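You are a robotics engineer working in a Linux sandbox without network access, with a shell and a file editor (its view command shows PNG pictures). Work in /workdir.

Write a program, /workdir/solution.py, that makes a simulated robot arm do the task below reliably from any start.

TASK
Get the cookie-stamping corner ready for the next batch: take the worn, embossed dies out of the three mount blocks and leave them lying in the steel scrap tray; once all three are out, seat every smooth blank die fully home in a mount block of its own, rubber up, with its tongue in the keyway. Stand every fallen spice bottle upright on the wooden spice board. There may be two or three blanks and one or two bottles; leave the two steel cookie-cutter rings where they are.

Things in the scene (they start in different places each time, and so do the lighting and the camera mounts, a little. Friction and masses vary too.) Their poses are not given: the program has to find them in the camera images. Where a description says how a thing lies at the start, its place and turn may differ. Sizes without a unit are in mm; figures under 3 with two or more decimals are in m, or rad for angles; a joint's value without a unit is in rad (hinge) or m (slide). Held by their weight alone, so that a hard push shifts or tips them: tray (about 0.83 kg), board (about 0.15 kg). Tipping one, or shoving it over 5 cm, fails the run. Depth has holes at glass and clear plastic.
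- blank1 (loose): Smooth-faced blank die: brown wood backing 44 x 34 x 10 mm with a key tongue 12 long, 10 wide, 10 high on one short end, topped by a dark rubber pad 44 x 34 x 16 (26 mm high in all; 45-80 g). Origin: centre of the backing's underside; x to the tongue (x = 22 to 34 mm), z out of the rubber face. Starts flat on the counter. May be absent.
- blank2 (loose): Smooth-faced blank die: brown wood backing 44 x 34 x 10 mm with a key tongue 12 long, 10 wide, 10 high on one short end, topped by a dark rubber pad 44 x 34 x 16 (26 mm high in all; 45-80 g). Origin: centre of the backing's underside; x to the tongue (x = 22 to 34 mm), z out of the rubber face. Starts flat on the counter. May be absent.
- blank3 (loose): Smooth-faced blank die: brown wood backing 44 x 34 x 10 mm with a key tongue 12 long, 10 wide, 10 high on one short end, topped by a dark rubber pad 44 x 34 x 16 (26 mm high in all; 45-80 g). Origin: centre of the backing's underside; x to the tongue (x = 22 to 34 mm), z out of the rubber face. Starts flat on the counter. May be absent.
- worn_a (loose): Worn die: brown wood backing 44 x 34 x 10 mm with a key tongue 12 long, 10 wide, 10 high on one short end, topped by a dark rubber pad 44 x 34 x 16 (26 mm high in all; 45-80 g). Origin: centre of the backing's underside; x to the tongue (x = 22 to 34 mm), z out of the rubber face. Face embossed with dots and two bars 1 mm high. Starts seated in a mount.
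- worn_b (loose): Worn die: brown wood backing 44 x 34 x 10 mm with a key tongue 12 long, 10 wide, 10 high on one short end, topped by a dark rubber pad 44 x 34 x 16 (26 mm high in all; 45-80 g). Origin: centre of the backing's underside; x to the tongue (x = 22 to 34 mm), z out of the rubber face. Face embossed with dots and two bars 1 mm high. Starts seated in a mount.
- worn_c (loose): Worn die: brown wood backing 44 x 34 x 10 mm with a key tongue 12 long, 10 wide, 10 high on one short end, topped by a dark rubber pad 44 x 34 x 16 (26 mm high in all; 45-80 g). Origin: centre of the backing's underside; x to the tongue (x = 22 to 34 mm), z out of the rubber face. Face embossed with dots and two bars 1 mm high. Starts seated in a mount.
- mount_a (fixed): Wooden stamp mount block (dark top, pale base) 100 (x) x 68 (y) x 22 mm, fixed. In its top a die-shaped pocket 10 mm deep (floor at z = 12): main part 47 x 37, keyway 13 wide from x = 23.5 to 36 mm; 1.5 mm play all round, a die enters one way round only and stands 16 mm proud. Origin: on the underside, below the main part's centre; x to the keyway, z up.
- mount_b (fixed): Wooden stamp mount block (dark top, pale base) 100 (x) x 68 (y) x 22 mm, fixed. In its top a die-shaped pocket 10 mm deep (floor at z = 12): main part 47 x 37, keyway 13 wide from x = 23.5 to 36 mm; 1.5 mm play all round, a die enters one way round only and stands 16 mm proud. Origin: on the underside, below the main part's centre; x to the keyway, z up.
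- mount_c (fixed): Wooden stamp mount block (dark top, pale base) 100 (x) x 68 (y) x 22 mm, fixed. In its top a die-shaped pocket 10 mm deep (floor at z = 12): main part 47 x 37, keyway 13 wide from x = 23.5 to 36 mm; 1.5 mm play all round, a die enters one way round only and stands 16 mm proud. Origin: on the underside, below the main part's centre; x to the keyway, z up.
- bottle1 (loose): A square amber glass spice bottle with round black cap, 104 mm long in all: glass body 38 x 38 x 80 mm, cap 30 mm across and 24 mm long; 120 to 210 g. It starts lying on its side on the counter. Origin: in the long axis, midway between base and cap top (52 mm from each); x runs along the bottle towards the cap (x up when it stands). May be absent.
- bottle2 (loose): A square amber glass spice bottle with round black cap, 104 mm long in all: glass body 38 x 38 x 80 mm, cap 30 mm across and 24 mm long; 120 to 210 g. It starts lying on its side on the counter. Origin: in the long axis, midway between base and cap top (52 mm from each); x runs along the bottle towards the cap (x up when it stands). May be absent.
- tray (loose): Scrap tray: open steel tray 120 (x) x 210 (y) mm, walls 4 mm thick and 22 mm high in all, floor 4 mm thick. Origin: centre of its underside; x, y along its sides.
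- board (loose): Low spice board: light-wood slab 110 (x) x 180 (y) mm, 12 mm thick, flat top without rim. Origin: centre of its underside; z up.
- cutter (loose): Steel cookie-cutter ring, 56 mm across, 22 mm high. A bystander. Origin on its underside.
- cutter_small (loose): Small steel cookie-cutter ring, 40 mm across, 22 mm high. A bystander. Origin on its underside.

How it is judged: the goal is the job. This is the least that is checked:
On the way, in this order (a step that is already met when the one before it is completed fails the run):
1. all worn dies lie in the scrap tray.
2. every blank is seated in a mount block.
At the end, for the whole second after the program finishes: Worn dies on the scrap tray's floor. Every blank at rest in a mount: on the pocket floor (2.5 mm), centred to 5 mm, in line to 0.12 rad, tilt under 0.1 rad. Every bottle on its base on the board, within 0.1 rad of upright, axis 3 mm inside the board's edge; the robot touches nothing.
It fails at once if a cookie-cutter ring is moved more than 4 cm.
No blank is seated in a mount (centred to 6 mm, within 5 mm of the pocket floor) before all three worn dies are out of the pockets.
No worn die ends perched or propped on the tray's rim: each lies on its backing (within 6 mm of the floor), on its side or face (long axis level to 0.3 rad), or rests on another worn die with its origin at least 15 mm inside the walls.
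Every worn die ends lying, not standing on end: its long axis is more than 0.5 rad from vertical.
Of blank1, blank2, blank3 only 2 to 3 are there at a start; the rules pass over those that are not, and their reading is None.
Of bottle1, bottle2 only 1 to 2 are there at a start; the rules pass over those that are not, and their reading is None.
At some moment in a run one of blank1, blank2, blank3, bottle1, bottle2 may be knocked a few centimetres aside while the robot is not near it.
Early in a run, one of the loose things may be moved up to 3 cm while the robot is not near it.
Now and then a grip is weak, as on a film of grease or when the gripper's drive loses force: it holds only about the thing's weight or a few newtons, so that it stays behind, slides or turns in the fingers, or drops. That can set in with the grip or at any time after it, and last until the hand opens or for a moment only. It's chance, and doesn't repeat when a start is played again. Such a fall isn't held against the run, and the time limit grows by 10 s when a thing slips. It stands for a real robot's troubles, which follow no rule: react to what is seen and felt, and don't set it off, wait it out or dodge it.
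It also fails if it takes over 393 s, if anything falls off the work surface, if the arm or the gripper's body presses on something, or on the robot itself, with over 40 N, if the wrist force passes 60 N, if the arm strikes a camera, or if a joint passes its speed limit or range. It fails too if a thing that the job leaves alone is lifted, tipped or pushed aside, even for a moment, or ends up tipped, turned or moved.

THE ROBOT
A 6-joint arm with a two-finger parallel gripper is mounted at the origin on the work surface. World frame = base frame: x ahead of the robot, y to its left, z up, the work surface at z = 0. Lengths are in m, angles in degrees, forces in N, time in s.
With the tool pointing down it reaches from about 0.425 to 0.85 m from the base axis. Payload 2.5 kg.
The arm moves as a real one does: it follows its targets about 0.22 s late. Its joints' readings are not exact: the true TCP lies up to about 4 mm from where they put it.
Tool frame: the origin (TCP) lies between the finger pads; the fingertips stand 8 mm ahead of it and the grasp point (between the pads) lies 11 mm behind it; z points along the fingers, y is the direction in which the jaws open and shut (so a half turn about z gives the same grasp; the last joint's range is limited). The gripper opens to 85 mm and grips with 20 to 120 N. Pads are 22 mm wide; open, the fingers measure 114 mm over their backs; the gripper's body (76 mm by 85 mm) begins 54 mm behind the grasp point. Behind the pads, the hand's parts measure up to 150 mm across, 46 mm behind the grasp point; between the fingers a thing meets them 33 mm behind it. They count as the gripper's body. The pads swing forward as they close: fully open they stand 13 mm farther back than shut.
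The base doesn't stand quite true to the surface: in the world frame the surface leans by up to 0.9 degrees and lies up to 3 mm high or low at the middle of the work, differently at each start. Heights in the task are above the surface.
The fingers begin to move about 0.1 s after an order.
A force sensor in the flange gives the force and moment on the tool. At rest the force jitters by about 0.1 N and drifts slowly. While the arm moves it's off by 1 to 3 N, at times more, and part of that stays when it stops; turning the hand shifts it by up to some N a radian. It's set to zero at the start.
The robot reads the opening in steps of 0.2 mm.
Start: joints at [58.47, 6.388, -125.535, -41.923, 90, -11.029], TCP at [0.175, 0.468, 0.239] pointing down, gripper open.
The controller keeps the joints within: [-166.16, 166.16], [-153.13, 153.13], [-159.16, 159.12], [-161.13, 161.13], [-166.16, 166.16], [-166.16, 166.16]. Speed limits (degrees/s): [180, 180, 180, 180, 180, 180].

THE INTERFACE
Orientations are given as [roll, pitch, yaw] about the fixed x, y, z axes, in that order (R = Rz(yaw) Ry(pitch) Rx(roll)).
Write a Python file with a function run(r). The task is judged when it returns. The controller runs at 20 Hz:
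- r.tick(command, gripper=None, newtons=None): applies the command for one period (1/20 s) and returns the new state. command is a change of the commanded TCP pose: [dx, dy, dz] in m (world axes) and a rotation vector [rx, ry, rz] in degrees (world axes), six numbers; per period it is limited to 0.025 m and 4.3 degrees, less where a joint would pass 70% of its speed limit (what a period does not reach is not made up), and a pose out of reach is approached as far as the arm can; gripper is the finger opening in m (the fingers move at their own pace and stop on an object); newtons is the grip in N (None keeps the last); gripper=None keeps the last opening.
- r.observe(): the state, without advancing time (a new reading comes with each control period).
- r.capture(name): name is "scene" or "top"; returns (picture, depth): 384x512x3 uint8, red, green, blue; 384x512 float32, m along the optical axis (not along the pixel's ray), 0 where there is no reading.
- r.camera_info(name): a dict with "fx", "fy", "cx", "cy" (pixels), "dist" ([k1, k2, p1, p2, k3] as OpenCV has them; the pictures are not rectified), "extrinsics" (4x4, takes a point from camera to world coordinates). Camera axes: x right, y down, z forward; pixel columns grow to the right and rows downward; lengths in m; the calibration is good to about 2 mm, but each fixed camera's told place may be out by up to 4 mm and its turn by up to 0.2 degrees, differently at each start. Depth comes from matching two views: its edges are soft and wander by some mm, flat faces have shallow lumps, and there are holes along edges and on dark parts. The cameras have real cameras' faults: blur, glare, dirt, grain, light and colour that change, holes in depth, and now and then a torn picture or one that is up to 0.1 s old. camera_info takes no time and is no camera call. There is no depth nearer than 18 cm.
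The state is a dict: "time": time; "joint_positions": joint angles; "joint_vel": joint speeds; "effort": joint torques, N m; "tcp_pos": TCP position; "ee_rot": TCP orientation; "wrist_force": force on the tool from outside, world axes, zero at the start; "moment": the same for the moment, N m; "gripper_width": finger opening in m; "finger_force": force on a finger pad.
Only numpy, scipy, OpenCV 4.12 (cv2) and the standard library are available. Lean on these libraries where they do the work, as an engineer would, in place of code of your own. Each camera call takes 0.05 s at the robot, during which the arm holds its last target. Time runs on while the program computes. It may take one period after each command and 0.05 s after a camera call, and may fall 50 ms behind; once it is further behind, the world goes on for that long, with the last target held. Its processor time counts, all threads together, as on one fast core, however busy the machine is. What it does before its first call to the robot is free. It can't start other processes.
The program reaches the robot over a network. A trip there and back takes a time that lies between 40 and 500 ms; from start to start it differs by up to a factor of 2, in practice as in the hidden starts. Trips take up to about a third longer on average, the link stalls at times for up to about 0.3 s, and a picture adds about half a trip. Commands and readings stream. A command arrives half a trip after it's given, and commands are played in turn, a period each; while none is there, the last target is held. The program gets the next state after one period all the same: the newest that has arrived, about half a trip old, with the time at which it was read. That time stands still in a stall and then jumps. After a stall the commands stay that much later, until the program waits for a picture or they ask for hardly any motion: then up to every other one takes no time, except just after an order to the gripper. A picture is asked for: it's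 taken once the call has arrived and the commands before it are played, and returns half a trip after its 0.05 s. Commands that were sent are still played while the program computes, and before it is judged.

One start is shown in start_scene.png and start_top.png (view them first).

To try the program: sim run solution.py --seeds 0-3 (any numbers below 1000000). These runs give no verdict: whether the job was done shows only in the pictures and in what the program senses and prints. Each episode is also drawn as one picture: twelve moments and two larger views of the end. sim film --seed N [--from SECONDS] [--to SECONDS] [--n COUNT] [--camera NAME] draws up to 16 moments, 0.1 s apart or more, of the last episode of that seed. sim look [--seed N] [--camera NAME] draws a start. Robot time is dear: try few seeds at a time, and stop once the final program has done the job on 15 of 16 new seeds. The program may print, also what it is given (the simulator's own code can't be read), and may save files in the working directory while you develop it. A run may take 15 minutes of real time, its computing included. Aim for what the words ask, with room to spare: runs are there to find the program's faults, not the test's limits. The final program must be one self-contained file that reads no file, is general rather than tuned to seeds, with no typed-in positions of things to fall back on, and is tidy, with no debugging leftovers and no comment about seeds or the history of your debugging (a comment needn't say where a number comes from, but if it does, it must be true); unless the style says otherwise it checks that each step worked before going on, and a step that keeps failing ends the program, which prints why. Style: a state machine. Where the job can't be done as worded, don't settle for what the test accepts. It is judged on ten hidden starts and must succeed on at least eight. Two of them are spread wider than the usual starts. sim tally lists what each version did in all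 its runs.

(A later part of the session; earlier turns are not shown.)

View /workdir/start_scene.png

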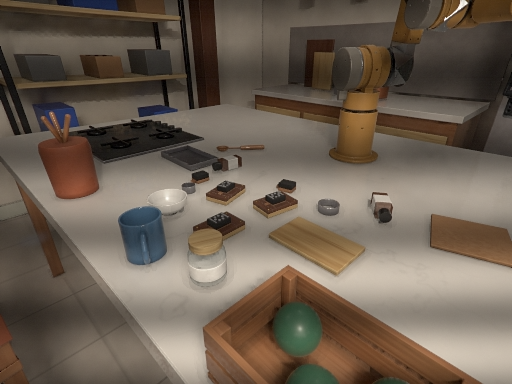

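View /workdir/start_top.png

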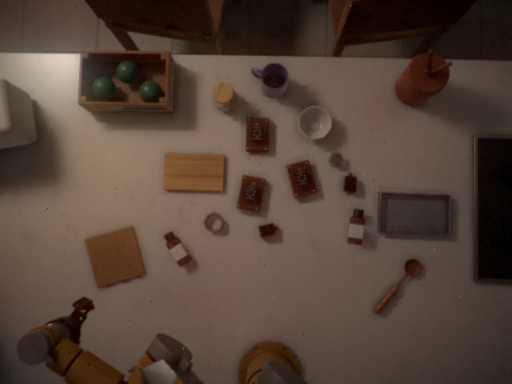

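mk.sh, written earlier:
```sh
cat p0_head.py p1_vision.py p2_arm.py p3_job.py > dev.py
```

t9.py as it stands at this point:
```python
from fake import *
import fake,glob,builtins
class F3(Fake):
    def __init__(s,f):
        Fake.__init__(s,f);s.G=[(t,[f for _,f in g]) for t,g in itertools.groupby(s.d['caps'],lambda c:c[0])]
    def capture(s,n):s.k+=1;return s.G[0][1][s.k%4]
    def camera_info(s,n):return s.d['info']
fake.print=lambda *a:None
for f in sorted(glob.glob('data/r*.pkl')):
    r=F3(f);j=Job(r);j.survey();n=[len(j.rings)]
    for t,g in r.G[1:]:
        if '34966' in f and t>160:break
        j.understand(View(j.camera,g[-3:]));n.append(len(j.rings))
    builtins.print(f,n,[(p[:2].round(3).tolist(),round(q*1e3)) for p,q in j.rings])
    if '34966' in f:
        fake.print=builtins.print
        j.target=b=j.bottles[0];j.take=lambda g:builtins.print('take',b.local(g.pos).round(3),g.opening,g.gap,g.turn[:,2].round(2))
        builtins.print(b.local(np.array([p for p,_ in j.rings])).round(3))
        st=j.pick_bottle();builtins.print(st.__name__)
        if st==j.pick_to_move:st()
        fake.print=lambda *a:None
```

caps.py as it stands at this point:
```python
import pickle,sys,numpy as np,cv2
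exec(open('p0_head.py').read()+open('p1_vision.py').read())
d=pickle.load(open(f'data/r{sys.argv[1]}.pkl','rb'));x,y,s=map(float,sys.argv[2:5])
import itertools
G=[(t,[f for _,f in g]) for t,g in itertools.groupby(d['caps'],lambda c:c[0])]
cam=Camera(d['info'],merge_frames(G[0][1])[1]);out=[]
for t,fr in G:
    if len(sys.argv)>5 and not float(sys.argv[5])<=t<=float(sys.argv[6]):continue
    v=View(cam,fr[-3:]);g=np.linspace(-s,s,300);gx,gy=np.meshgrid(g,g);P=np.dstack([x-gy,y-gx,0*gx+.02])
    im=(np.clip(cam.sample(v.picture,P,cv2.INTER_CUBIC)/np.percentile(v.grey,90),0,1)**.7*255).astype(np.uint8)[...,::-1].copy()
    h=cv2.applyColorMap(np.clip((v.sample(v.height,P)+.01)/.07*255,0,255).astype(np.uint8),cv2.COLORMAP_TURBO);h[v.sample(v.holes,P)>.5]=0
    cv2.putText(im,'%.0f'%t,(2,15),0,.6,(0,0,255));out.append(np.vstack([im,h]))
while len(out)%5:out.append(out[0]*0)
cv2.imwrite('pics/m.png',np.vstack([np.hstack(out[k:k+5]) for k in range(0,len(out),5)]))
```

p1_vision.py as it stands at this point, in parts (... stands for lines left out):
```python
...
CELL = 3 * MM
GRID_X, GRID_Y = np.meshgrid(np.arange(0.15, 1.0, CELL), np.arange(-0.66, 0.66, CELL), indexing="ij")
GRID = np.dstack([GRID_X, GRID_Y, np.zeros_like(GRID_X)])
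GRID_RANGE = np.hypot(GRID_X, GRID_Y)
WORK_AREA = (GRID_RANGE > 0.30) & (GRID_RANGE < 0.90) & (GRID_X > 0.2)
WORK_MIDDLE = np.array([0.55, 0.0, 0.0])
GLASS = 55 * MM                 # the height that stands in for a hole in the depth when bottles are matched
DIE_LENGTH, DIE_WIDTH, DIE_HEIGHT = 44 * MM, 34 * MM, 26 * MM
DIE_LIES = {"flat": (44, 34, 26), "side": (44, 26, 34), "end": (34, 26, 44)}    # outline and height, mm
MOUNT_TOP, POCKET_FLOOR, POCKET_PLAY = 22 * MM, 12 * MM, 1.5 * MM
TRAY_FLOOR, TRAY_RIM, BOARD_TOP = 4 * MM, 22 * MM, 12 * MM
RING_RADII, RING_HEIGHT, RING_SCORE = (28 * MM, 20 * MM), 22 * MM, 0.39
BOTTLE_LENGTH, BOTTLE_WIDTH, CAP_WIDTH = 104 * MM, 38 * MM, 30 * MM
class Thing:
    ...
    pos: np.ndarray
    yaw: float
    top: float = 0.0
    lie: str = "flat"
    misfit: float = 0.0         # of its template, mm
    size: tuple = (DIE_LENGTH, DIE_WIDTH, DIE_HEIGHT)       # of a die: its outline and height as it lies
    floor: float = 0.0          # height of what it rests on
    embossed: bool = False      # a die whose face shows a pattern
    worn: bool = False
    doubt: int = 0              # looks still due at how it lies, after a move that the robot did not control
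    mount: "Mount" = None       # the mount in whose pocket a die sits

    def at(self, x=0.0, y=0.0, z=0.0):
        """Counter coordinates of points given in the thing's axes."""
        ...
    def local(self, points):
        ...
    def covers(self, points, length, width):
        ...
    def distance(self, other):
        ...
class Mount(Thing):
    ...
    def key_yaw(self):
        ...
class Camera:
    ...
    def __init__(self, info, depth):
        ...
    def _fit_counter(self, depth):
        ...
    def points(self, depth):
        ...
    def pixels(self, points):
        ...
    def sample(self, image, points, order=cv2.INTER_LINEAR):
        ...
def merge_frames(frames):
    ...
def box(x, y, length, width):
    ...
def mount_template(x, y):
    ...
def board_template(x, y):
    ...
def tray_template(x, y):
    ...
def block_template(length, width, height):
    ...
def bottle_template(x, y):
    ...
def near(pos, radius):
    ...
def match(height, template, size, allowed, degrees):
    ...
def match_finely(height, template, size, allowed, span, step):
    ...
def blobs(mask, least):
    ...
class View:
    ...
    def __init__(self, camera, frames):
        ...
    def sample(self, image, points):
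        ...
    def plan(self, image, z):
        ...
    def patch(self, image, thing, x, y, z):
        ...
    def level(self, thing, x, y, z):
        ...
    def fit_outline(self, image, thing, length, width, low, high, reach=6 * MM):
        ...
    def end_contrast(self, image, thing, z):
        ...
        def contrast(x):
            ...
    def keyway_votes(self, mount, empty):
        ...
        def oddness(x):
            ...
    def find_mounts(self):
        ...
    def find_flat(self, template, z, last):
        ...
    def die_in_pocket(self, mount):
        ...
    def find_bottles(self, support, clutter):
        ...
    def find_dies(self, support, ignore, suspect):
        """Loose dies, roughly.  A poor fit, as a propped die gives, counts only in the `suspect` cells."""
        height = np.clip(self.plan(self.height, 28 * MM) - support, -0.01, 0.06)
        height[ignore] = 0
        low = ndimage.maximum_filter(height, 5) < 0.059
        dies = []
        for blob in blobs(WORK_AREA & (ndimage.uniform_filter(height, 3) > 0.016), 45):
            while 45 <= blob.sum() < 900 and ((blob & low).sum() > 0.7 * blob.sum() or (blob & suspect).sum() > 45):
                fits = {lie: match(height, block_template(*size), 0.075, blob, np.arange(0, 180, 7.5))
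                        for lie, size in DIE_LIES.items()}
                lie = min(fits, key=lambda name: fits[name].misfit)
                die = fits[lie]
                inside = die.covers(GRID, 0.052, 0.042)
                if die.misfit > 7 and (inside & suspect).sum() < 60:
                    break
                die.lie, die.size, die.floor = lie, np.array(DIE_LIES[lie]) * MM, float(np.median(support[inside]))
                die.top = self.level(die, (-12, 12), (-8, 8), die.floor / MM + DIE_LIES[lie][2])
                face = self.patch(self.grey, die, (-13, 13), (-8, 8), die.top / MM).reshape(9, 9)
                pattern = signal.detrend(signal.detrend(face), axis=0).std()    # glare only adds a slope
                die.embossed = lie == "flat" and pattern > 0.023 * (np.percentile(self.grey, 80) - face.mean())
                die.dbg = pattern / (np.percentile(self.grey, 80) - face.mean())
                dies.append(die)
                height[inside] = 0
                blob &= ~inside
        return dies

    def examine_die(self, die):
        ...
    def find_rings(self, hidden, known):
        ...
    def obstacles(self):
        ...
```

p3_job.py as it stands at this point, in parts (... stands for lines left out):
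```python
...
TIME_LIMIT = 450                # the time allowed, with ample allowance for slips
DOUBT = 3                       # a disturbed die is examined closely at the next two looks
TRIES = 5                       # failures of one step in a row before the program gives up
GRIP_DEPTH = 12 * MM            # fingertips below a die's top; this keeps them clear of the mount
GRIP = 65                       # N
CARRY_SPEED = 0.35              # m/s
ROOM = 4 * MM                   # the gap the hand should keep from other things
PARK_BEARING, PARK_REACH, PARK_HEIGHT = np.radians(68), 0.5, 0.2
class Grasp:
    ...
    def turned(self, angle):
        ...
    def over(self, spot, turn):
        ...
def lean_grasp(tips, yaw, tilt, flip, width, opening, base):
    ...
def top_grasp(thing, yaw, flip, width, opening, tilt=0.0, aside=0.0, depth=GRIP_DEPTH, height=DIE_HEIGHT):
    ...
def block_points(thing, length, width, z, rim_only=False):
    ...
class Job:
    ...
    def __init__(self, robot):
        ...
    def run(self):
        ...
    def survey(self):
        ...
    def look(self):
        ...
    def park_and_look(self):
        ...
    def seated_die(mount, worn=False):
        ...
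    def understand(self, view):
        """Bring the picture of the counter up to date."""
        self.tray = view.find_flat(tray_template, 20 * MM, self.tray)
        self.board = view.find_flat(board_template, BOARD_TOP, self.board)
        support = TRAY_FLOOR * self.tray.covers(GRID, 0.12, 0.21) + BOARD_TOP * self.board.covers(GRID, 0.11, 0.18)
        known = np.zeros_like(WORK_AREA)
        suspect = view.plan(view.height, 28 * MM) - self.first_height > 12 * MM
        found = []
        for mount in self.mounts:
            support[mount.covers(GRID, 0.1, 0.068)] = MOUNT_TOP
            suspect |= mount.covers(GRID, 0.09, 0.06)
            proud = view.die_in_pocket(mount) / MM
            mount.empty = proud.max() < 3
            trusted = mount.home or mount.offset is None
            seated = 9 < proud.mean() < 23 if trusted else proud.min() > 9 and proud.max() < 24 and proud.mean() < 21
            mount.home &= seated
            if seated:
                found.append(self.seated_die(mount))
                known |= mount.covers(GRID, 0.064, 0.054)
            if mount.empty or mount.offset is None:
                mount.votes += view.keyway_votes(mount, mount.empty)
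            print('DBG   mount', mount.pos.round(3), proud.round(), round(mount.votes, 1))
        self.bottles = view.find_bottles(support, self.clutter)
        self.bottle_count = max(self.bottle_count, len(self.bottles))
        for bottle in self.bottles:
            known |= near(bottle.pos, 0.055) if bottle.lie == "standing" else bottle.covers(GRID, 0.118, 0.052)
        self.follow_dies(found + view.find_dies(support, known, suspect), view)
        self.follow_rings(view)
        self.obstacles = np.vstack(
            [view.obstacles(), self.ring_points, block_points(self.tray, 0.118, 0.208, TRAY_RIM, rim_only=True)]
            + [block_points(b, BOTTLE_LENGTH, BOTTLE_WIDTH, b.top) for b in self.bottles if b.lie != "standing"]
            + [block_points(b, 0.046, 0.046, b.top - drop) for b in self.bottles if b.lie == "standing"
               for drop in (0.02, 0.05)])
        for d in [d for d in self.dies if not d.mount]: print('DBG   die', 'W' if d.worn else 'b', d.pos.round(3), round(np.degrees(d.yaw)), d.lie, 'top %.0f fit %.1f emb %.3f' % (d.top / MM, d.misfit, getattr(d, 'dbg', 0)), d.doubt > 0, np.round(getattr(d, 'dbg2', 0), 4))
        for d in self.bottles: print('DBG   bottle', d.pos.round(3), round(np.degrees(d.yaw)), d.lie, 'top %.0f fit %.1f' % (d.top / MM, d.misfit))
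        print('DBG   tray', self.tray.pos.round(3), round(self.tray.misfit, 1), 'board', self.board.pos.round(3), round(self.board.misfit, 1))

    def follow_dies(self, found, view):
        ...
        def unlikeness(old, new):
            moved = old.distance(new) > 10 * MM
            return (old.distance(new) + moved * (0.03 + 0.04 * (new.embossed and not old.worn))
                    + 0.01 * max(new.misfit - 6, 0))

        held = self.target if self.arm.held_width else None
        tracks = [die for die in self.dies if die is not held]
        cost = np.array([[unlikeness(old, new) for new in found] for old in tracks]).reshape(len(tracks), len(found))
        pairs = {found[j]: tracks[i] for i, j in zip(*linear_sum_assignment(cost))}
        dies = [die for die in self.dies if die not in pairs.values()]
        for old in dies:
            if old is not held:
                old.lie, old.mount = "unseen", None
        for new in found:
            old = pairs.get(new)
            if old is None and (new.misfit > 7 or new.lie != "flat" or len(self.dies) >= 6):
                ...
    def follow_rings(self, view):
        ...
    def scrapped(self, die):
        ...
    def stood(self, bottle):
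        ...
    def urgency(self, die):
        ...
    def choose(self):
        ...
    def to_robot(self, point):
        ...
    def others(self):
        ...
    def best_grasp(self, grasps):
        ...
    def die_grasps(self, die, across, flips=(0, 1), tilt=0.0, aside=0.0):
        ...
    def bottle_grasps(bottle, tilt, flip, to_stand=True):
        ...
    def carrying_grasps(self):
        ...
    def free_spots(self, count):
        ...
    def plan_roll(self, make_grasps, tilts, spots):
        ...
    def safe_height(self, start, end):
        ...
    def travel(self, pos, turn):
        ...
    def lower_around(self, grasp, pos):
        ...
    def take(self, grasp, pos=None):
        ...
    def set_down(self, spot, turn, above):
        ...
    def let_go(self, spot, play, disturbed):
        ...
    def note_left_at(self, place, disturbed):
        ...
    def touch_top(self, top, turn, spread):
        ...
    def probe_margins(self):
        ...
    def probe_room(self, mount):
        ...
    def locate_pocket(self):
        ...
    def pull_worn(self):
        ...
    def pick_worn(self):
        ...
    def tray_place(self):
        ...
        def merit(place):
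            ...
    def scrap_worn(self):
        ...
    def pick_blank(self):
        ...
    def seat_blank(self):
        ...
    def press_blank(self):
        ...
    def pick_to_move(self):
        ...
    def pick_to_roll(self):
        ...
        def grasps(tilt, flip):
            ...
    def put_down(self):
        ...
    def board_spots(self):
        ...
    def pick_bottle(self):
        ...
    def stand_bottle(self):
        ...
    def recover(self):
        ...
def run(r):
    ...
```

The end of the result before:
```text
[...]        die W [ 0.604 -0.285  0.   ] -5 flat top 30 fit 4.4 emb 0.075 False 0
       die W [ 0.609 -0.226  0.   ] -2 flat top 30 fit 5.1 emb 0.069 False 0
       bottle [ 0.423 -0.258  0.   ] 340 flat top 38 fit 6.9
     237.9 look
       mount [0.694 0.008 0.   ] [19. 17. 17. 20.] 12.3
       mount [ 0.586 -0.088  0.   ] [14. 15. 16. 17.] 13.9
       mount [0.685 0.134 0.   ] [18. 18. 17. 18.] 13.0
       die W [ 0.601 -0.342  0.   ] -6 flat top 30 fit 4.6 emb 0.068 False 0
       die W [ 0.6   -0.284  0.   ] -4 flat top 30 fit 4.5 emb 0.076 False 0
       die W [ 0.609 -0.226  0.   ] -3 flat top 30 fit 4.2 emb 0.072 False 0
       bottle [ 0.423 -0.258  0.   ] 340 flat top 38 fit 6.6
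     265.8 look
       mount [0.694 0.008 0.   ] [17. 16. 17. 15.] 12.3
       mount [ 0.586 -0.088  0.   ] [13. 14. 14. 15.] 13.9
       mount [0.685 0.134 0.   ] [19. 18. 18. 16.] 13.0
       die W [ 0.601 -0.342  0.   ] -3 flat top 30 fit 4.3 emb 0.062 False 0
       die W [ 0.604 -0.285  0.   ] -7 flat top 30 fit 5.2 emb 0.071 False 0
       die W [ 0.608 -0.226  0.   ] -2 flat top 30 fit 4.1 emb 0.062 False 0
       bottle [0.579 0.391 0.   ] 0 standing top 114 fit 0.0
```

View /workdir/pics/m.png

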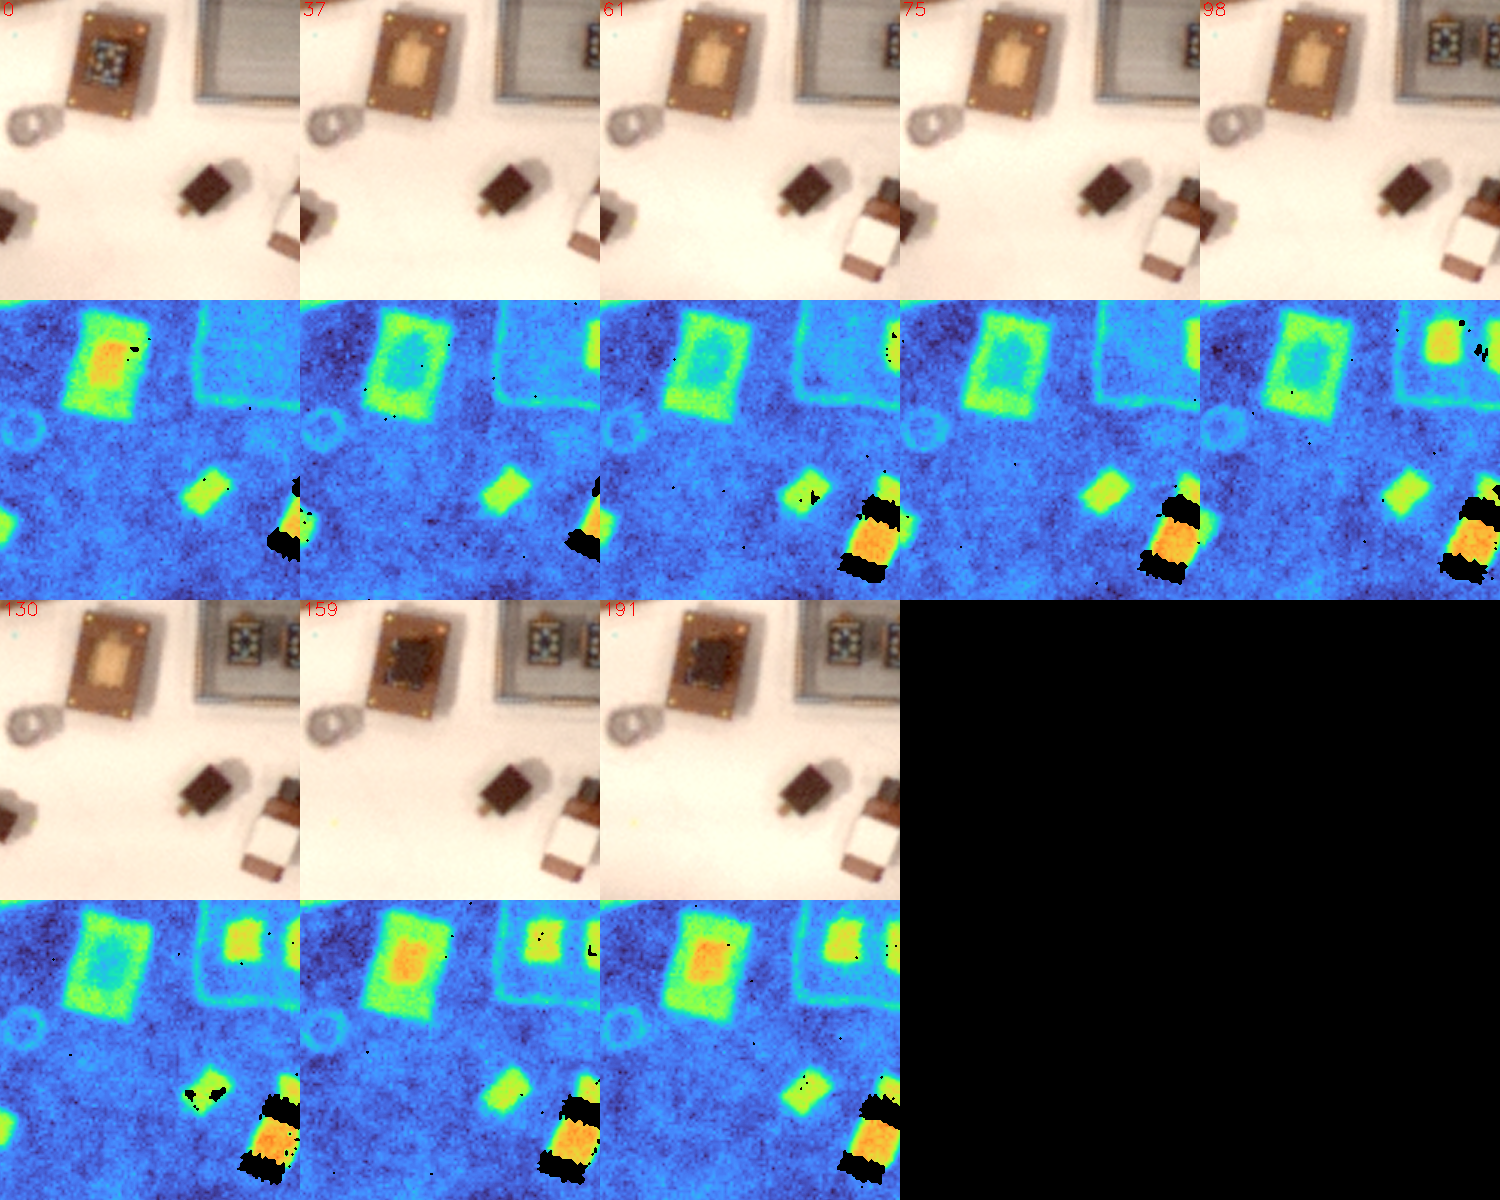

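```bash
cd /workdir && cat > t12.py <<'E'
exec(open('t9.py').read().split("fake.print=lambda")[0])
fake.print=lambda *a:None
of=View.find_dies;L=[]
def fd(v,support,ignore,suspect):
    D=of(v,support,ignore,suspect|True)
    low=ndimage.maximum_filter(np.clip(v.plan(v.height,.028)-support,-.01,.06),5)<.059
    for d in D:
        L.append((round(float(d.misfit),1),d.pos[:2].round(2).tolist(),d.lie,round((d.top-d.floor)/MM),bool(low[d.covers(GRID,.04,.03)].mean()>.7),(d.covers(GRID,.052,.042)&suspect).sum()>=60))
    return of(v,support,ignore,suspect)
View.find_dies=fd
A=[]
for f in sorted(glob.glob('data/[rkg]*.pkl')):
    if 'data/r' in f:
        r=F3(f);j=Job(r);j.survey()
        for t,g in r.G[1:]:j.understand(View(j.camera,g[-3:]))
    else:Job(Fake(f)).survey()
    A+=[l+(f[5:-4],) for l in L];L.clear()
A.sort()
builtins.print(len(A),np.histogram([a[0] for a in A],[0,4,5,6,7,8,9,10,12,15,20,40]))
for a in A:
    if 6<a[0]<12 or (a[5] and 12<=a[0]<24):builtins.print(a)
builtins.print(sorted(a[3] for a in A if a[5] and a[0]>24))
E
python3 t12.py | cut -c1-600| head -120; python3 caps.py 61620 0.44 0.22 0.08 0 100
```

View /workdir/pics/m.png

```text
6550 (array([ 168,  399,   69,   12,    0,   12,  180,  871,   56, 1092, 3691]), array([ 0,  4,  5,  6,  7,  8,  9, 10, 12, 15, 20, 40]))
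(6.1, [0.59, 0.44], 'flat', 25, True, np.True_, 'r73939')
(6.1, [0.61, -0.13], 'flat', 23, True, np.True_, 'r6228')
(6.2, [0.59, 0.44], 'flat', 27, True, np.True_, 'r73939')
(6.2, [0.59, 0.47], 'flat', 25, True, np.True_, 'r91479')
(6.3, [0.44, 0.22], 'flat', 28, True, np.False_, 'r61620')
(6.3, [0.44, 0.22], 'flat', 28, True, np.False_, 'r61620')
(6.3, [0.44, 0.22], 'flat', 29, True, np.False_, 'r61620')
(6.5, [0.44, 0.22], 'flat', 27, True, np.False_, 'r61620')
(6.7, [0.44, 0.22], 'flat', 29, True, np.False_, 'r61620')
(6.9, [0.44, 0.22], 'flat', 28, True, np.False_, 'r61620')
(8.1, [0.78, -0.17], 'side', 34, True, np.False_, 'r81573')
(8.2, [0.59, -0.38], 'end', 43, True, np.True_, 'r40313')
(8.5, [0.54, -0.24], 'flat', 27, True, np.True_, 'r6228')
(8.5, [0.77, -0.19], 'side', 35, True, np.False_, 'r43356')
(8.6, [0.54, -0.24], 'flat', 28, True, np.True_, 'r6228')
(8.6, [0.78, -0.17], 'side', 33, True, np.False_, 'r81573')
(8.7, [0.54, -0.24], 'flat', 28, True, np.True_, 'r6228')
(8.8, [0.54, -0.24], 'flat', 28, True, np.True_, 'r6228')
(8.8, [0.59, -0.66], 'flat', 19, True, np.False_, 'r7425')
(8.9, [0.54, -0.62], 'flat', 17, True, np.False_, 'r43356')
(8.9, [0.6, -0.66], 'flat', 20, True, np.False_, 'r91479')
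(8.9, [0.6, -0.66], 'flat', 22, True, np.False_, 'r91479')
(9.0, [0.54, -0.24], 'flat', 28, True, np.True_, 'r6228')
(9.0, [0.58, -0.66], 'flat', 17, True, np.False_, 'r7425')
(9.0, [0.59, -0.66], 'flat', 19, True, np.False_, 'r7425')
(9.0, [0.59, -0.66], 'flat', 20, True, np.False_, 'r7425')
(9.0, [0.79, -0.16], 'flat', 28, True, np.False_, 'k34966')
(9.0, [0.79, -0.16], 'flat', 28, True, np.False_, 'r34966')
(9.0, [0.83, -0.13], 'flat', 28, True, np.False_, 'r34966')
(9.1, [0.41, -0.66], 'flat', 18, True, np.False_, 'r81573')
(9.1, [0.59, -0.66], 'flat', 19, True, np.False_, 'r7425')
(9.1, [0.77, -0.19], 'flat', 32, True, np.False_, 'r43356')
(9.1, [0.78, -0.2], 'flat', 27, True, np.False_, 'r61620')
(9.1, [0.78, -0.17], 'flat', 30, True, np.False_, 'r81573')
(9.2, [0.73, -0.17], 'flat', 24, True, np.False_, 'r73939')
(9.2, [0.78, -0.2], 'flat', 25, True, np.False_, 'r61620')
(9.2, [0.81, -0.2], 'flat', 30, True, np.False_, 'r11811')
(9.2, [0.83, -0.18], 'flat', 29, True, np.False_, 'r3028')
(9.2, [0.85, -0.17], 'flat', 27, True, np.False_, 'k70945')
(9.2, [0.85, -0.17], 'flat', 27, True, np.False_, 'r70945')
(9.2, [0.86, -0.08], 'side', 34, True, np.False_, 'r91560')
(9.3, [0.33, -0.62], 'flat', 17, True, np.False_, 'r43356')
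(9.3, [0.4, -0.66], 'flat', 21, True, np.False_, 'r7425')
(9.3, [0.53, -0.61], 'flat', 17, True, np.False_, 'r43356')
(9.3, [0.6, -0.66], 'flat', 22, True, np.False_, 'r81573')
(9.3, [0.6, -0.65], 'flat', 19, True, np.False_, 'r91479')
(9.3, [0.74, -0.18], 'flat', 21, True, np.False_, 'r61620')
(9.3, [0.76, -0.19], 'flat', 32, True, np.False_, 'k43356')
(9.3, [0.76, -0.19], 'flat', 32, True, np.False_, 'r43356')
(9.3, [0.78, -0.2], 'flat', 28, True, np.False_, 'r61620')
(9.3, [0.78, -0.17], 'flat', 31, True, np.False_, 'r81573')
(9.3, [0.79, -0.16], 'flat', 24, True, np.False_, 'r6228')
(9.3, [0.8, -0.12], 'flat', 22, True, np.False_, 'r91560')
(9.3, [0.84, -0.17], 'flat', 25, True, np.False_, 'r70945')
(9.3, [0.86, -0.12], 'flat', 26, True, np.False_, 'r91479')
(9.4, [0.32, -0.61], 'flat', 16, True, np.False_, 'r43356')
(9.4, [0.59, -0.66], 'flat', 23, True, np.False_, 'r7425')
(9.4, [0.59, -0.62], 'flat', 16, True, np.False_, 'r60779')
(9.4, [0.76, -0.1], 'flat', 25, True, np.False_, 'k6228')
(9.4, [0.76, -0.1], 'flat', 25, True, np.False_, 'r6228')
(9.4, [0.77, -0.19], 'side', 34, True, np.False_, 'r43356')
(9.4, [0.8, -0.16], 'flat', 28, True, np.False_, 'r34966')
(9.4, [0.84, -0.17], 'flat', 24, True, np.False_, 'r70945')
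(9.4, [0.85, -0.17], 'flat', 26, True, np.False_, 'r70945')
(9.4, [0.85, -0.15], 'flat', 30, True, np.False_, 'r11811')
(9.4, [0.86, -0.19], 'side', 31, True, np.False_, 'r60779')
(9.5, [0.46, -0.62], 'flat', 17, True, np.False_, 'r91560')
(9.5, [0.49, -0.61], 'flat', 17, True, np.False_, 'r81573')
(9.5, [0.52, -0.62], 'flat', 17, True, np.False_, 'r43356')
(9.5, [0.53, -0.62], 'flat', 17, True, np.False_, 'r43356')
(9.5, [0.58, -0.62], 'flat', 17, True, np.False_, 'k60779')
(9.5, [0.58, -0.62], 'flat', 17, True, np.False_, 'r60779')
(9.5, [0.59, -0.62], 'flat', 17, True, np.False_, 'r91479')
(9.5, [0.59, -0.62], 'flat', 17, True, np.False_, 'r91479')
(9.5, [0.59, -0.61], 'flat', 17, True, np.False_, 'r91479')
(9.5, [0.63, -0.62], 'flat', 17, True, np.False_, 'k34966')
(9.5, [0.63, -0.62], 'flat', 17, True, np.False_, 'r34966')
(9.5, [0.76, -0.19], 'flat', 23, True, np.False_, 'r63333')
(9.5, [0.77, -0.17], 'flat', 23, True, np.False_, 'r50474')
(9.5, [0.78, -0.2], 'flat', 27, True, np.False_, 'r61620')
(9.5, [0.8, -0.16], 'flat', 31, True, np.False_, 'r34966')
(9.5, [0.8, -0.12], 'flat', 30, True, np.False_, 'r81573')
(9.5, [0.81, -0.13], 'flat', 27, True, np.False_, 'r63333')
(9.5, [0.84, -0.17], 'flat', 29, True, np.False_, 'r91479')
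(9.5, [0.84, -0.12], 'flat', 28, True, np.False_, 'r7425')
(9.5, [0.84, -0.12], 'flat', 31, True, np.False_, 'g1')
(9.5, [0.85, -0.22], 'flat', 31, True, np.False_, 'r60779')
(9.5, [0.86, -0.17], 'side', 32, True, np.False_, 'k60779')
(9.5, [0.86, -0.17], 'side', 32, True, np.False_, 'r60779')
(9.6, [0.41, -0.66], 'flat', 20, True, np.False_, 'r91479')
(9.6, [0.41, -0.66], 'flat', 22, True, np.False_, 'r91479')
(9.6, [0.51, -0.62], 'flat', 17, True, np.False_, 'r81573')
(9.6, [0.53, -0.62], 'flat', 18, True, np.False_, 'r43356')
(9.6, [0.53, -0.61], 'flat', 16, True, np.False_, 'r43356')
(9.6, [0.58, -0.62], 'flat', 17, True, np.False_, 'r91479')
(9.6, [0.59, -0.62], 'flat', 17, True, np.False_, 'r60779')
(9.6, [0.59, -0.62], 'flat', 17, True, np.False_, 'r60779')
(9.6, [0.75, -0.2], 'flat', 32, True, np.False_, 'r43356')
(9.6, [0.78, -0.21], 'flat', 26, True, np.False_, 'r47648')
(9.6, [0.79, -0.16], 'flat', 29, True, np.False_, 'r34966')
(9.6, [0.79, -0.15], 'flat', 29, True, np.False_, 'r43356')
(9.6, [0.79, -0.13], 'flat', 26, True, np.False_, 'r61620')
(9.6, [0.8, -0.17], 'flat', 24, True, np.False_, 'r91479')
(9.6, [0.8, -0.16], 'flat', 29, True, np.False_, 'r34966')
(9.6, [0.81, -0.13], 'flat', 27, True, np.False_, 'r63333')
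(9.6, [0.83, -0.13], 'flat', 27, True, np.False_, 'r34966')
(9.6, [0.85, -0.14], 'flat', 33, True, np.False_, 'r3028')
(9.6, [0.85, -0.12], 'side', 32, True, np.False_, 'r91560')
(9.6, [0.86, -0.2], 'flat', 31, True, np.False_, 'r60779')
(9.6, [0.86, -0.13], 'flat', 27, True, np.False_, 'r91479')
(9.6, [0.86, -0.12], 'flat', 27, True, np.False_, 'r91479')
(9.6, [0.86, -0.08], 'flat', 31, True, np.False_, 'r91560')
(9.7, [0.32, -0.46], 'flat', 19, True, np.False_, 'r73939')
(9.7, [0.33, -0.62], 'flat', 16, True, np.False_, 'r43356')
(9.7, [0.34, -0.62], 'flat', 16, True, np.False_, 'r43356')
(9.7, [0.34, -0.62], 'flat', 17, True, np.False_, 'r43356')
(9.7, [0.47, -0.62], 'flat', 16, True, np.False_, 'r63333')
(9.7, [0.58, -0.62], 'flat', 16, True, np.False_, 'r91479')
(9.7, [0.59, -0.62], 'flat', 16, True, np.False_, 'r91479')
Traceback (most recent call last):
  File "/workdir/t12.py", line 21, in <module>
    if 6<a[0]<12 or (a[5] and 12<=a[0]<24):builtins.print(a)
                                           ~~~~~~~~~~~~~~^^^
BrokenPipeError: [Errno 32] Broken pipe
```

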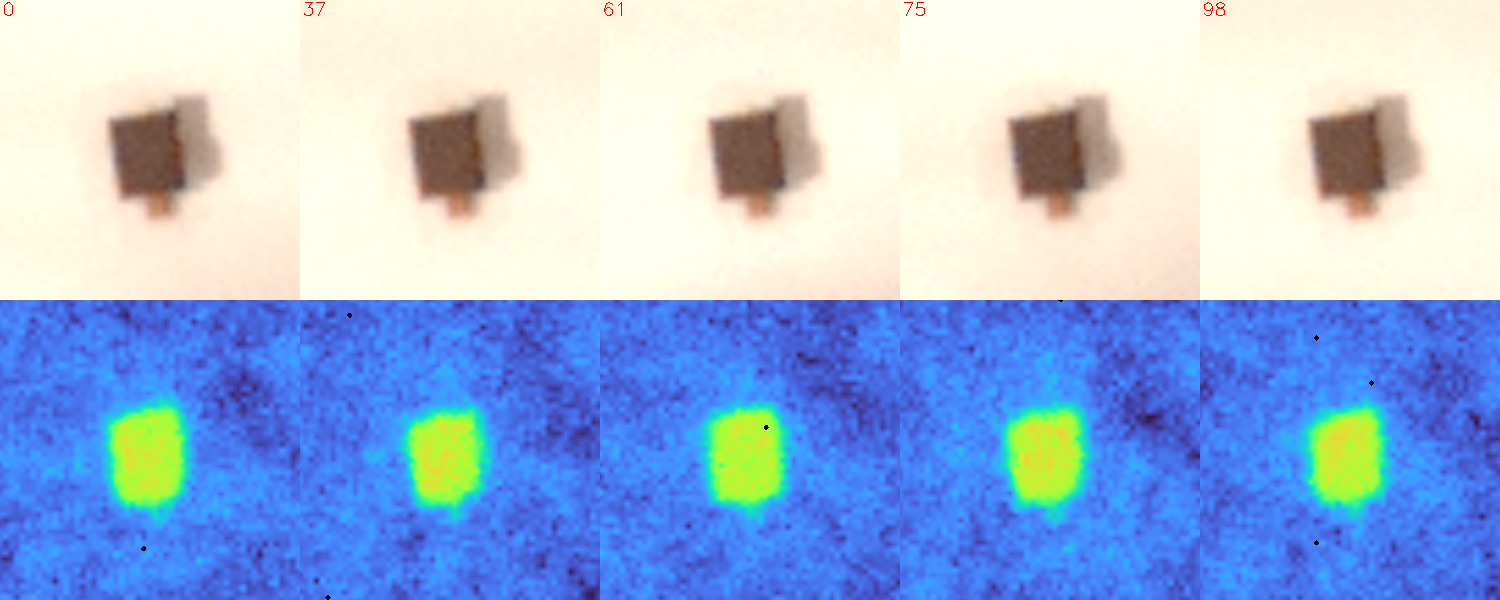

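```bash
cd /workdir && cat > t13.py <<'E'
exec(open('t9.py').read().split("fake.print=lambda")[0])
fake.print=lambda *a:None
of=View.find_dies;L=[];MB=[];BB=[];TB=[]
def fd(v,support,ignore,suspect):
    D=of(v,support,ignore,suspect)
    height = np.clip(v.plan(v.height, 28 * MM) - support, -0.01, 0.06);height[ignore]=0
    for blob in blobs(WORK_AREA & (ndimage.uniform_filter(height, 3) > 0.016), 45):
        if blob.sum()>400:continue
        d=match(height,block_template(44,34,26),.075,blob,np.arange(0,180,7.5))
        real=any(x.distance(d)<.01 and x.misfit<9 for x in D)
        L.append((real,round(float(d.misfit),1),int(blob.sum()),round(float((blob&d.covers(GRID,.052,.042)).sum()/blob.sum()),2),d.pos[:2].round(2).tolist()))
    return D
View.find_dies=fd
for f in sorted(glob.glob('data/[rkg]*.pkl')):
    r=F3(f) if 'data/r' in f else Fake(f);j=Job(r);j.survey()
    v=View(j.camera,[r.capture('top') for _ in range(4)])
    height = np.clip(v.plan(v.height, 22 * MM), -0.01, 0.06);allowed=WORK_AREA&(height>.025);m=[]
    for _ in range(4):
        x=match(height,mount_template,.15,allowed,np.arange(0,180,7.5));allowed&=~near(x.pos,.06);m.append(x.misfit)
    MB.append(m)
    for t,g in getattr(r,'G',[])[1:]:
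        j.understand(View(j.camera,g[-3:]));BB+=[b.misfit for b in j.bottles if b.misfit]
P=builtins.print
P('mounts',np.min(MB,0).round(1),np.max(MB,0).round(1),'bottles',np.percentile(BB,[0,50,95,100]).round(1))
R=np.array([l[1:4] for l in L if l[0]]);P('real',len(R),np.percentile(R,[0,1,50,99,100],axis=0))
for l in sorted(l for l in L if not l[0] and l[3]>.7 and l[2]>80 and l[1]<14)[:40]:P(l)
E
python3 t13.py
```

```text
mounts [ 3.2  3.5  3.5 11.5] [ 4.   4.5  4.7 13.1] bottles [5.1 6.8 8.1 9.8]
real 649 [[  3.3     98.       0.52  ]
 [  3.4    115.       0.9748]
 [  4.2    146.       1.    ]
 [  7.316  192.08     1.    ]
 [  9.     311.       1.    ]]
(False, 8.9, 85, 0.98, [0.54, -0.62])
(False, 9.0, 99, 0.93, [0.59, -0.66])
(False, 9.5, 88, 1.0, [0.58, -0.62])
(False, 9.5, 88, 1.0, [0.58, -0.62])
(False, 9.5, 94, 0.88, [0.49, -0.61])
(False, 9.5, 114, 1.0, [0.59, -0.62])
(False, 9.6, 94, 0.95, [0.53, -0.61])
(False, 9.6, 98, 0.89, [0.58, -0.62])
(False, 9.7, 122, 0.89, [0.59, -0.62])
(False, 10.1, 86, 0.72, [0.33, -0.43])
(False, 10.2, 85, 0.8, [0.33, -0.43])
(False, 10.2, 87, 0.76, [0.33, -0.43])
(False, 10.2, 93, 0.73, [0.33, -0.43])
(False, 10.3, 83, 0.83, [0.27, -0.4])
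(False, 10.5, 83, 0.81, [0.27, -0.41])
(False, 10.5, 83, 0.81, [0.27, -0.41])
(False, 10.5, 86, 0.74, [0.33, -0.43])
(False, 10.6, 85, 0.8, [0.27, -0.4])
(False, 10.7, 81, 0.79, [0.33, -0.43])
(False, 10.7, 82, 0.71, [0.33, -0.43])
(False, 10.7, 83, 0.8, [0.29, -0.46])
(False, 10.7, 88, 0.8, [0.34, -0.44])
(False, 10.8, 85, 0.86, [0.26, -0.4])
(False, 10.9, 86, 0.74, [0.27, -0.41])
(False, 11.1, 82, 0.8, [0.29, -0.42])
```

```bash
cd /workdir && python3 - <<'E'
s=open('p1_vision.py').read()
s=s.replace('''    embossed: bool = False      # a die whose''','''    clear: bool = True          # a die that is unmistakable in the depth
    embossed: bool = False      # a die whose''')
old=s[s.index("                if die.misfit > 7 and (inside & suspect)"):s.index("                face = self.patch(self.grey, die")]
new='''                alone = (blob & inside).sum() > max(0.9 * blob.sum(), 145)
                die.clear = die.misfit < (10 if alone else 7)
                die.lie, die.size, die.floor = lie, np.array(DIE_LIES[lie]) * MM, float(np.median(support[inside]))
                die.top = self.level(die, (-12, 12), (-8, 8), die.floor / MM + DIE_LIES[lie][2])
                possible = die.misfit < 20 and 14 * MM < die.top - die.floor < 65 * MM
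                if not (possible and (die.clear or (inside & suspect).sum() >= 60)):
                    break
'''
s=s.replace(old,new);open('p1_vision.py','w').write(s)
s=open('p3_job.py').read()
s=s.replace('''            return (old.distance(new) + moved * (0.03 + 0.04 * (new.embossed and not old.worn))
                    + 0.01 * max(new.misfit - 6, 0))
''','''            poor = 0.0 if new.clear else 1 + 0.01 * new.misfit
            return old.distance(new) + moved * (0.03 + 0.04 * (new.embossed and not old.worn)) + poor
''')
s=s.replace('(new.misfit > 7 or new.lie','(not new.clear or new.lie')
s=s.replace('''        found = []
        for mount in self.mounts:''','''        for die in self.dies:
            suspect |= die.covers(GRID, DIE_LENGTH, DIE_WIDTH)
        found = []
        for mount in self.mounts:''')
s=s.replace('''        suspect = view.plan(view.height, 28 * MM) - self.first_height > 12 * MM
''','''        rise = view.plan(view.height, 28 * MM)
        suspect = (rise - self.first_height > 12 * MM) & ~ndimage.binary_dilation(rise > 0.15, iterations=6)
''') if False else s
open('p3_job.py','w').write(s)
E
sh mk.sh; cat > t14.py <<'E'
exec(open('t9.py').read().split("fake.print=lambda")[0])
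fake.print=lambda *a:None
of=View.find_dies;L=[]
def fd(v,*a):
    D=of(v,*a);L.append(D);return D
View.find_dies=fd
for f in sorted(glob.glob('data/r*.pkl')):
    r=F3(f);j=Job(r);j.survey();n=[len(j.dies)];o=[]
    for t,g in r.G[1:]:
        j.understand(View(j.camera,g[-3:]));n.append(len(L[-1])+sum(bool(d.mount) for d in j.dies))
        o+=[(round(t),d.pos[:2].round(2).tolist(),round(float(d.misfit)),round(d.top/MM),d in j.dies) for d in L[-1] if not d.clear]
    builtins.print(f,n,o)
E
python3 t14.py
```

```text
data/r11811.pkl [5, 5, 5, 5, 5, 5, 5, 5] []
data/r3028.pkl [5, 5, 5, 5, 5, 5, 5] []
data/r34966.pkl [5, 5, 5, 5, 5, 5, 5, 5] []
data/r40313.pkl [5, 5, 5, 5, 5, 5] [(101, [0.59, -0.38], 8, 44, True)]
data/r43356.pkl [5, 5, 5, 5, 5, 5, 5, 5, 5, 5] []
data/r47648.pkl [5, 5, 5, 5, 5, 5, 5, 5, 5, 5] []
data/r50474.pkl [6, 6, 6, 6, 6, 6, 6, 6, 6, 6] []
data/r60779.pkl [5, 5, 5, 5, 5, 5, 5, 5, 5] []
data/r61620.pkl [6, 6, 6, 6, 6, 6, 6, 6, 6, 6, 6] []
data/r6228.pkl [6, 6, 6, 6, 5, 6, 6, 6, 6, 6] [(110, [0.54, -0.24], 9, 30, True), (140, [0.54, -0.24], 9, 30, True), (170, [0.54, -0.24], 9, 30, True), (199, [0.54, -0.24], 9, 30, True), (218, [0.54, -0.24], 9, 30, True)]
data/r63333.pkl [6, 6, 6, 6, 6, 6, 6, 6, 6, 6, 6] []
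data/r70945.pkl [5, 5, 5, 5, 5, 5, 5, 5, 5] []
data/r73939.pkl [6, 6, 6, 6, 6, 6, 6, 6, 6, 6, 6, 6] []
data/r7425.pkl [5, 5, 5, 5, 5, 5, 5, 5, 5] []
data/r81573.pkl [5, 5, 5, 5, 5, 5, 5, 5, 5, 5, 5, 5] []
data/r91479.pkl [6, 6, 6, 6, 6, 6, 6, 6, 6, 6, 6, 6, 6] []
data/r91560.pkl [6, 6, 6, 6, 6, 6, 6, 6, 6, 6, 6, 6] []
```

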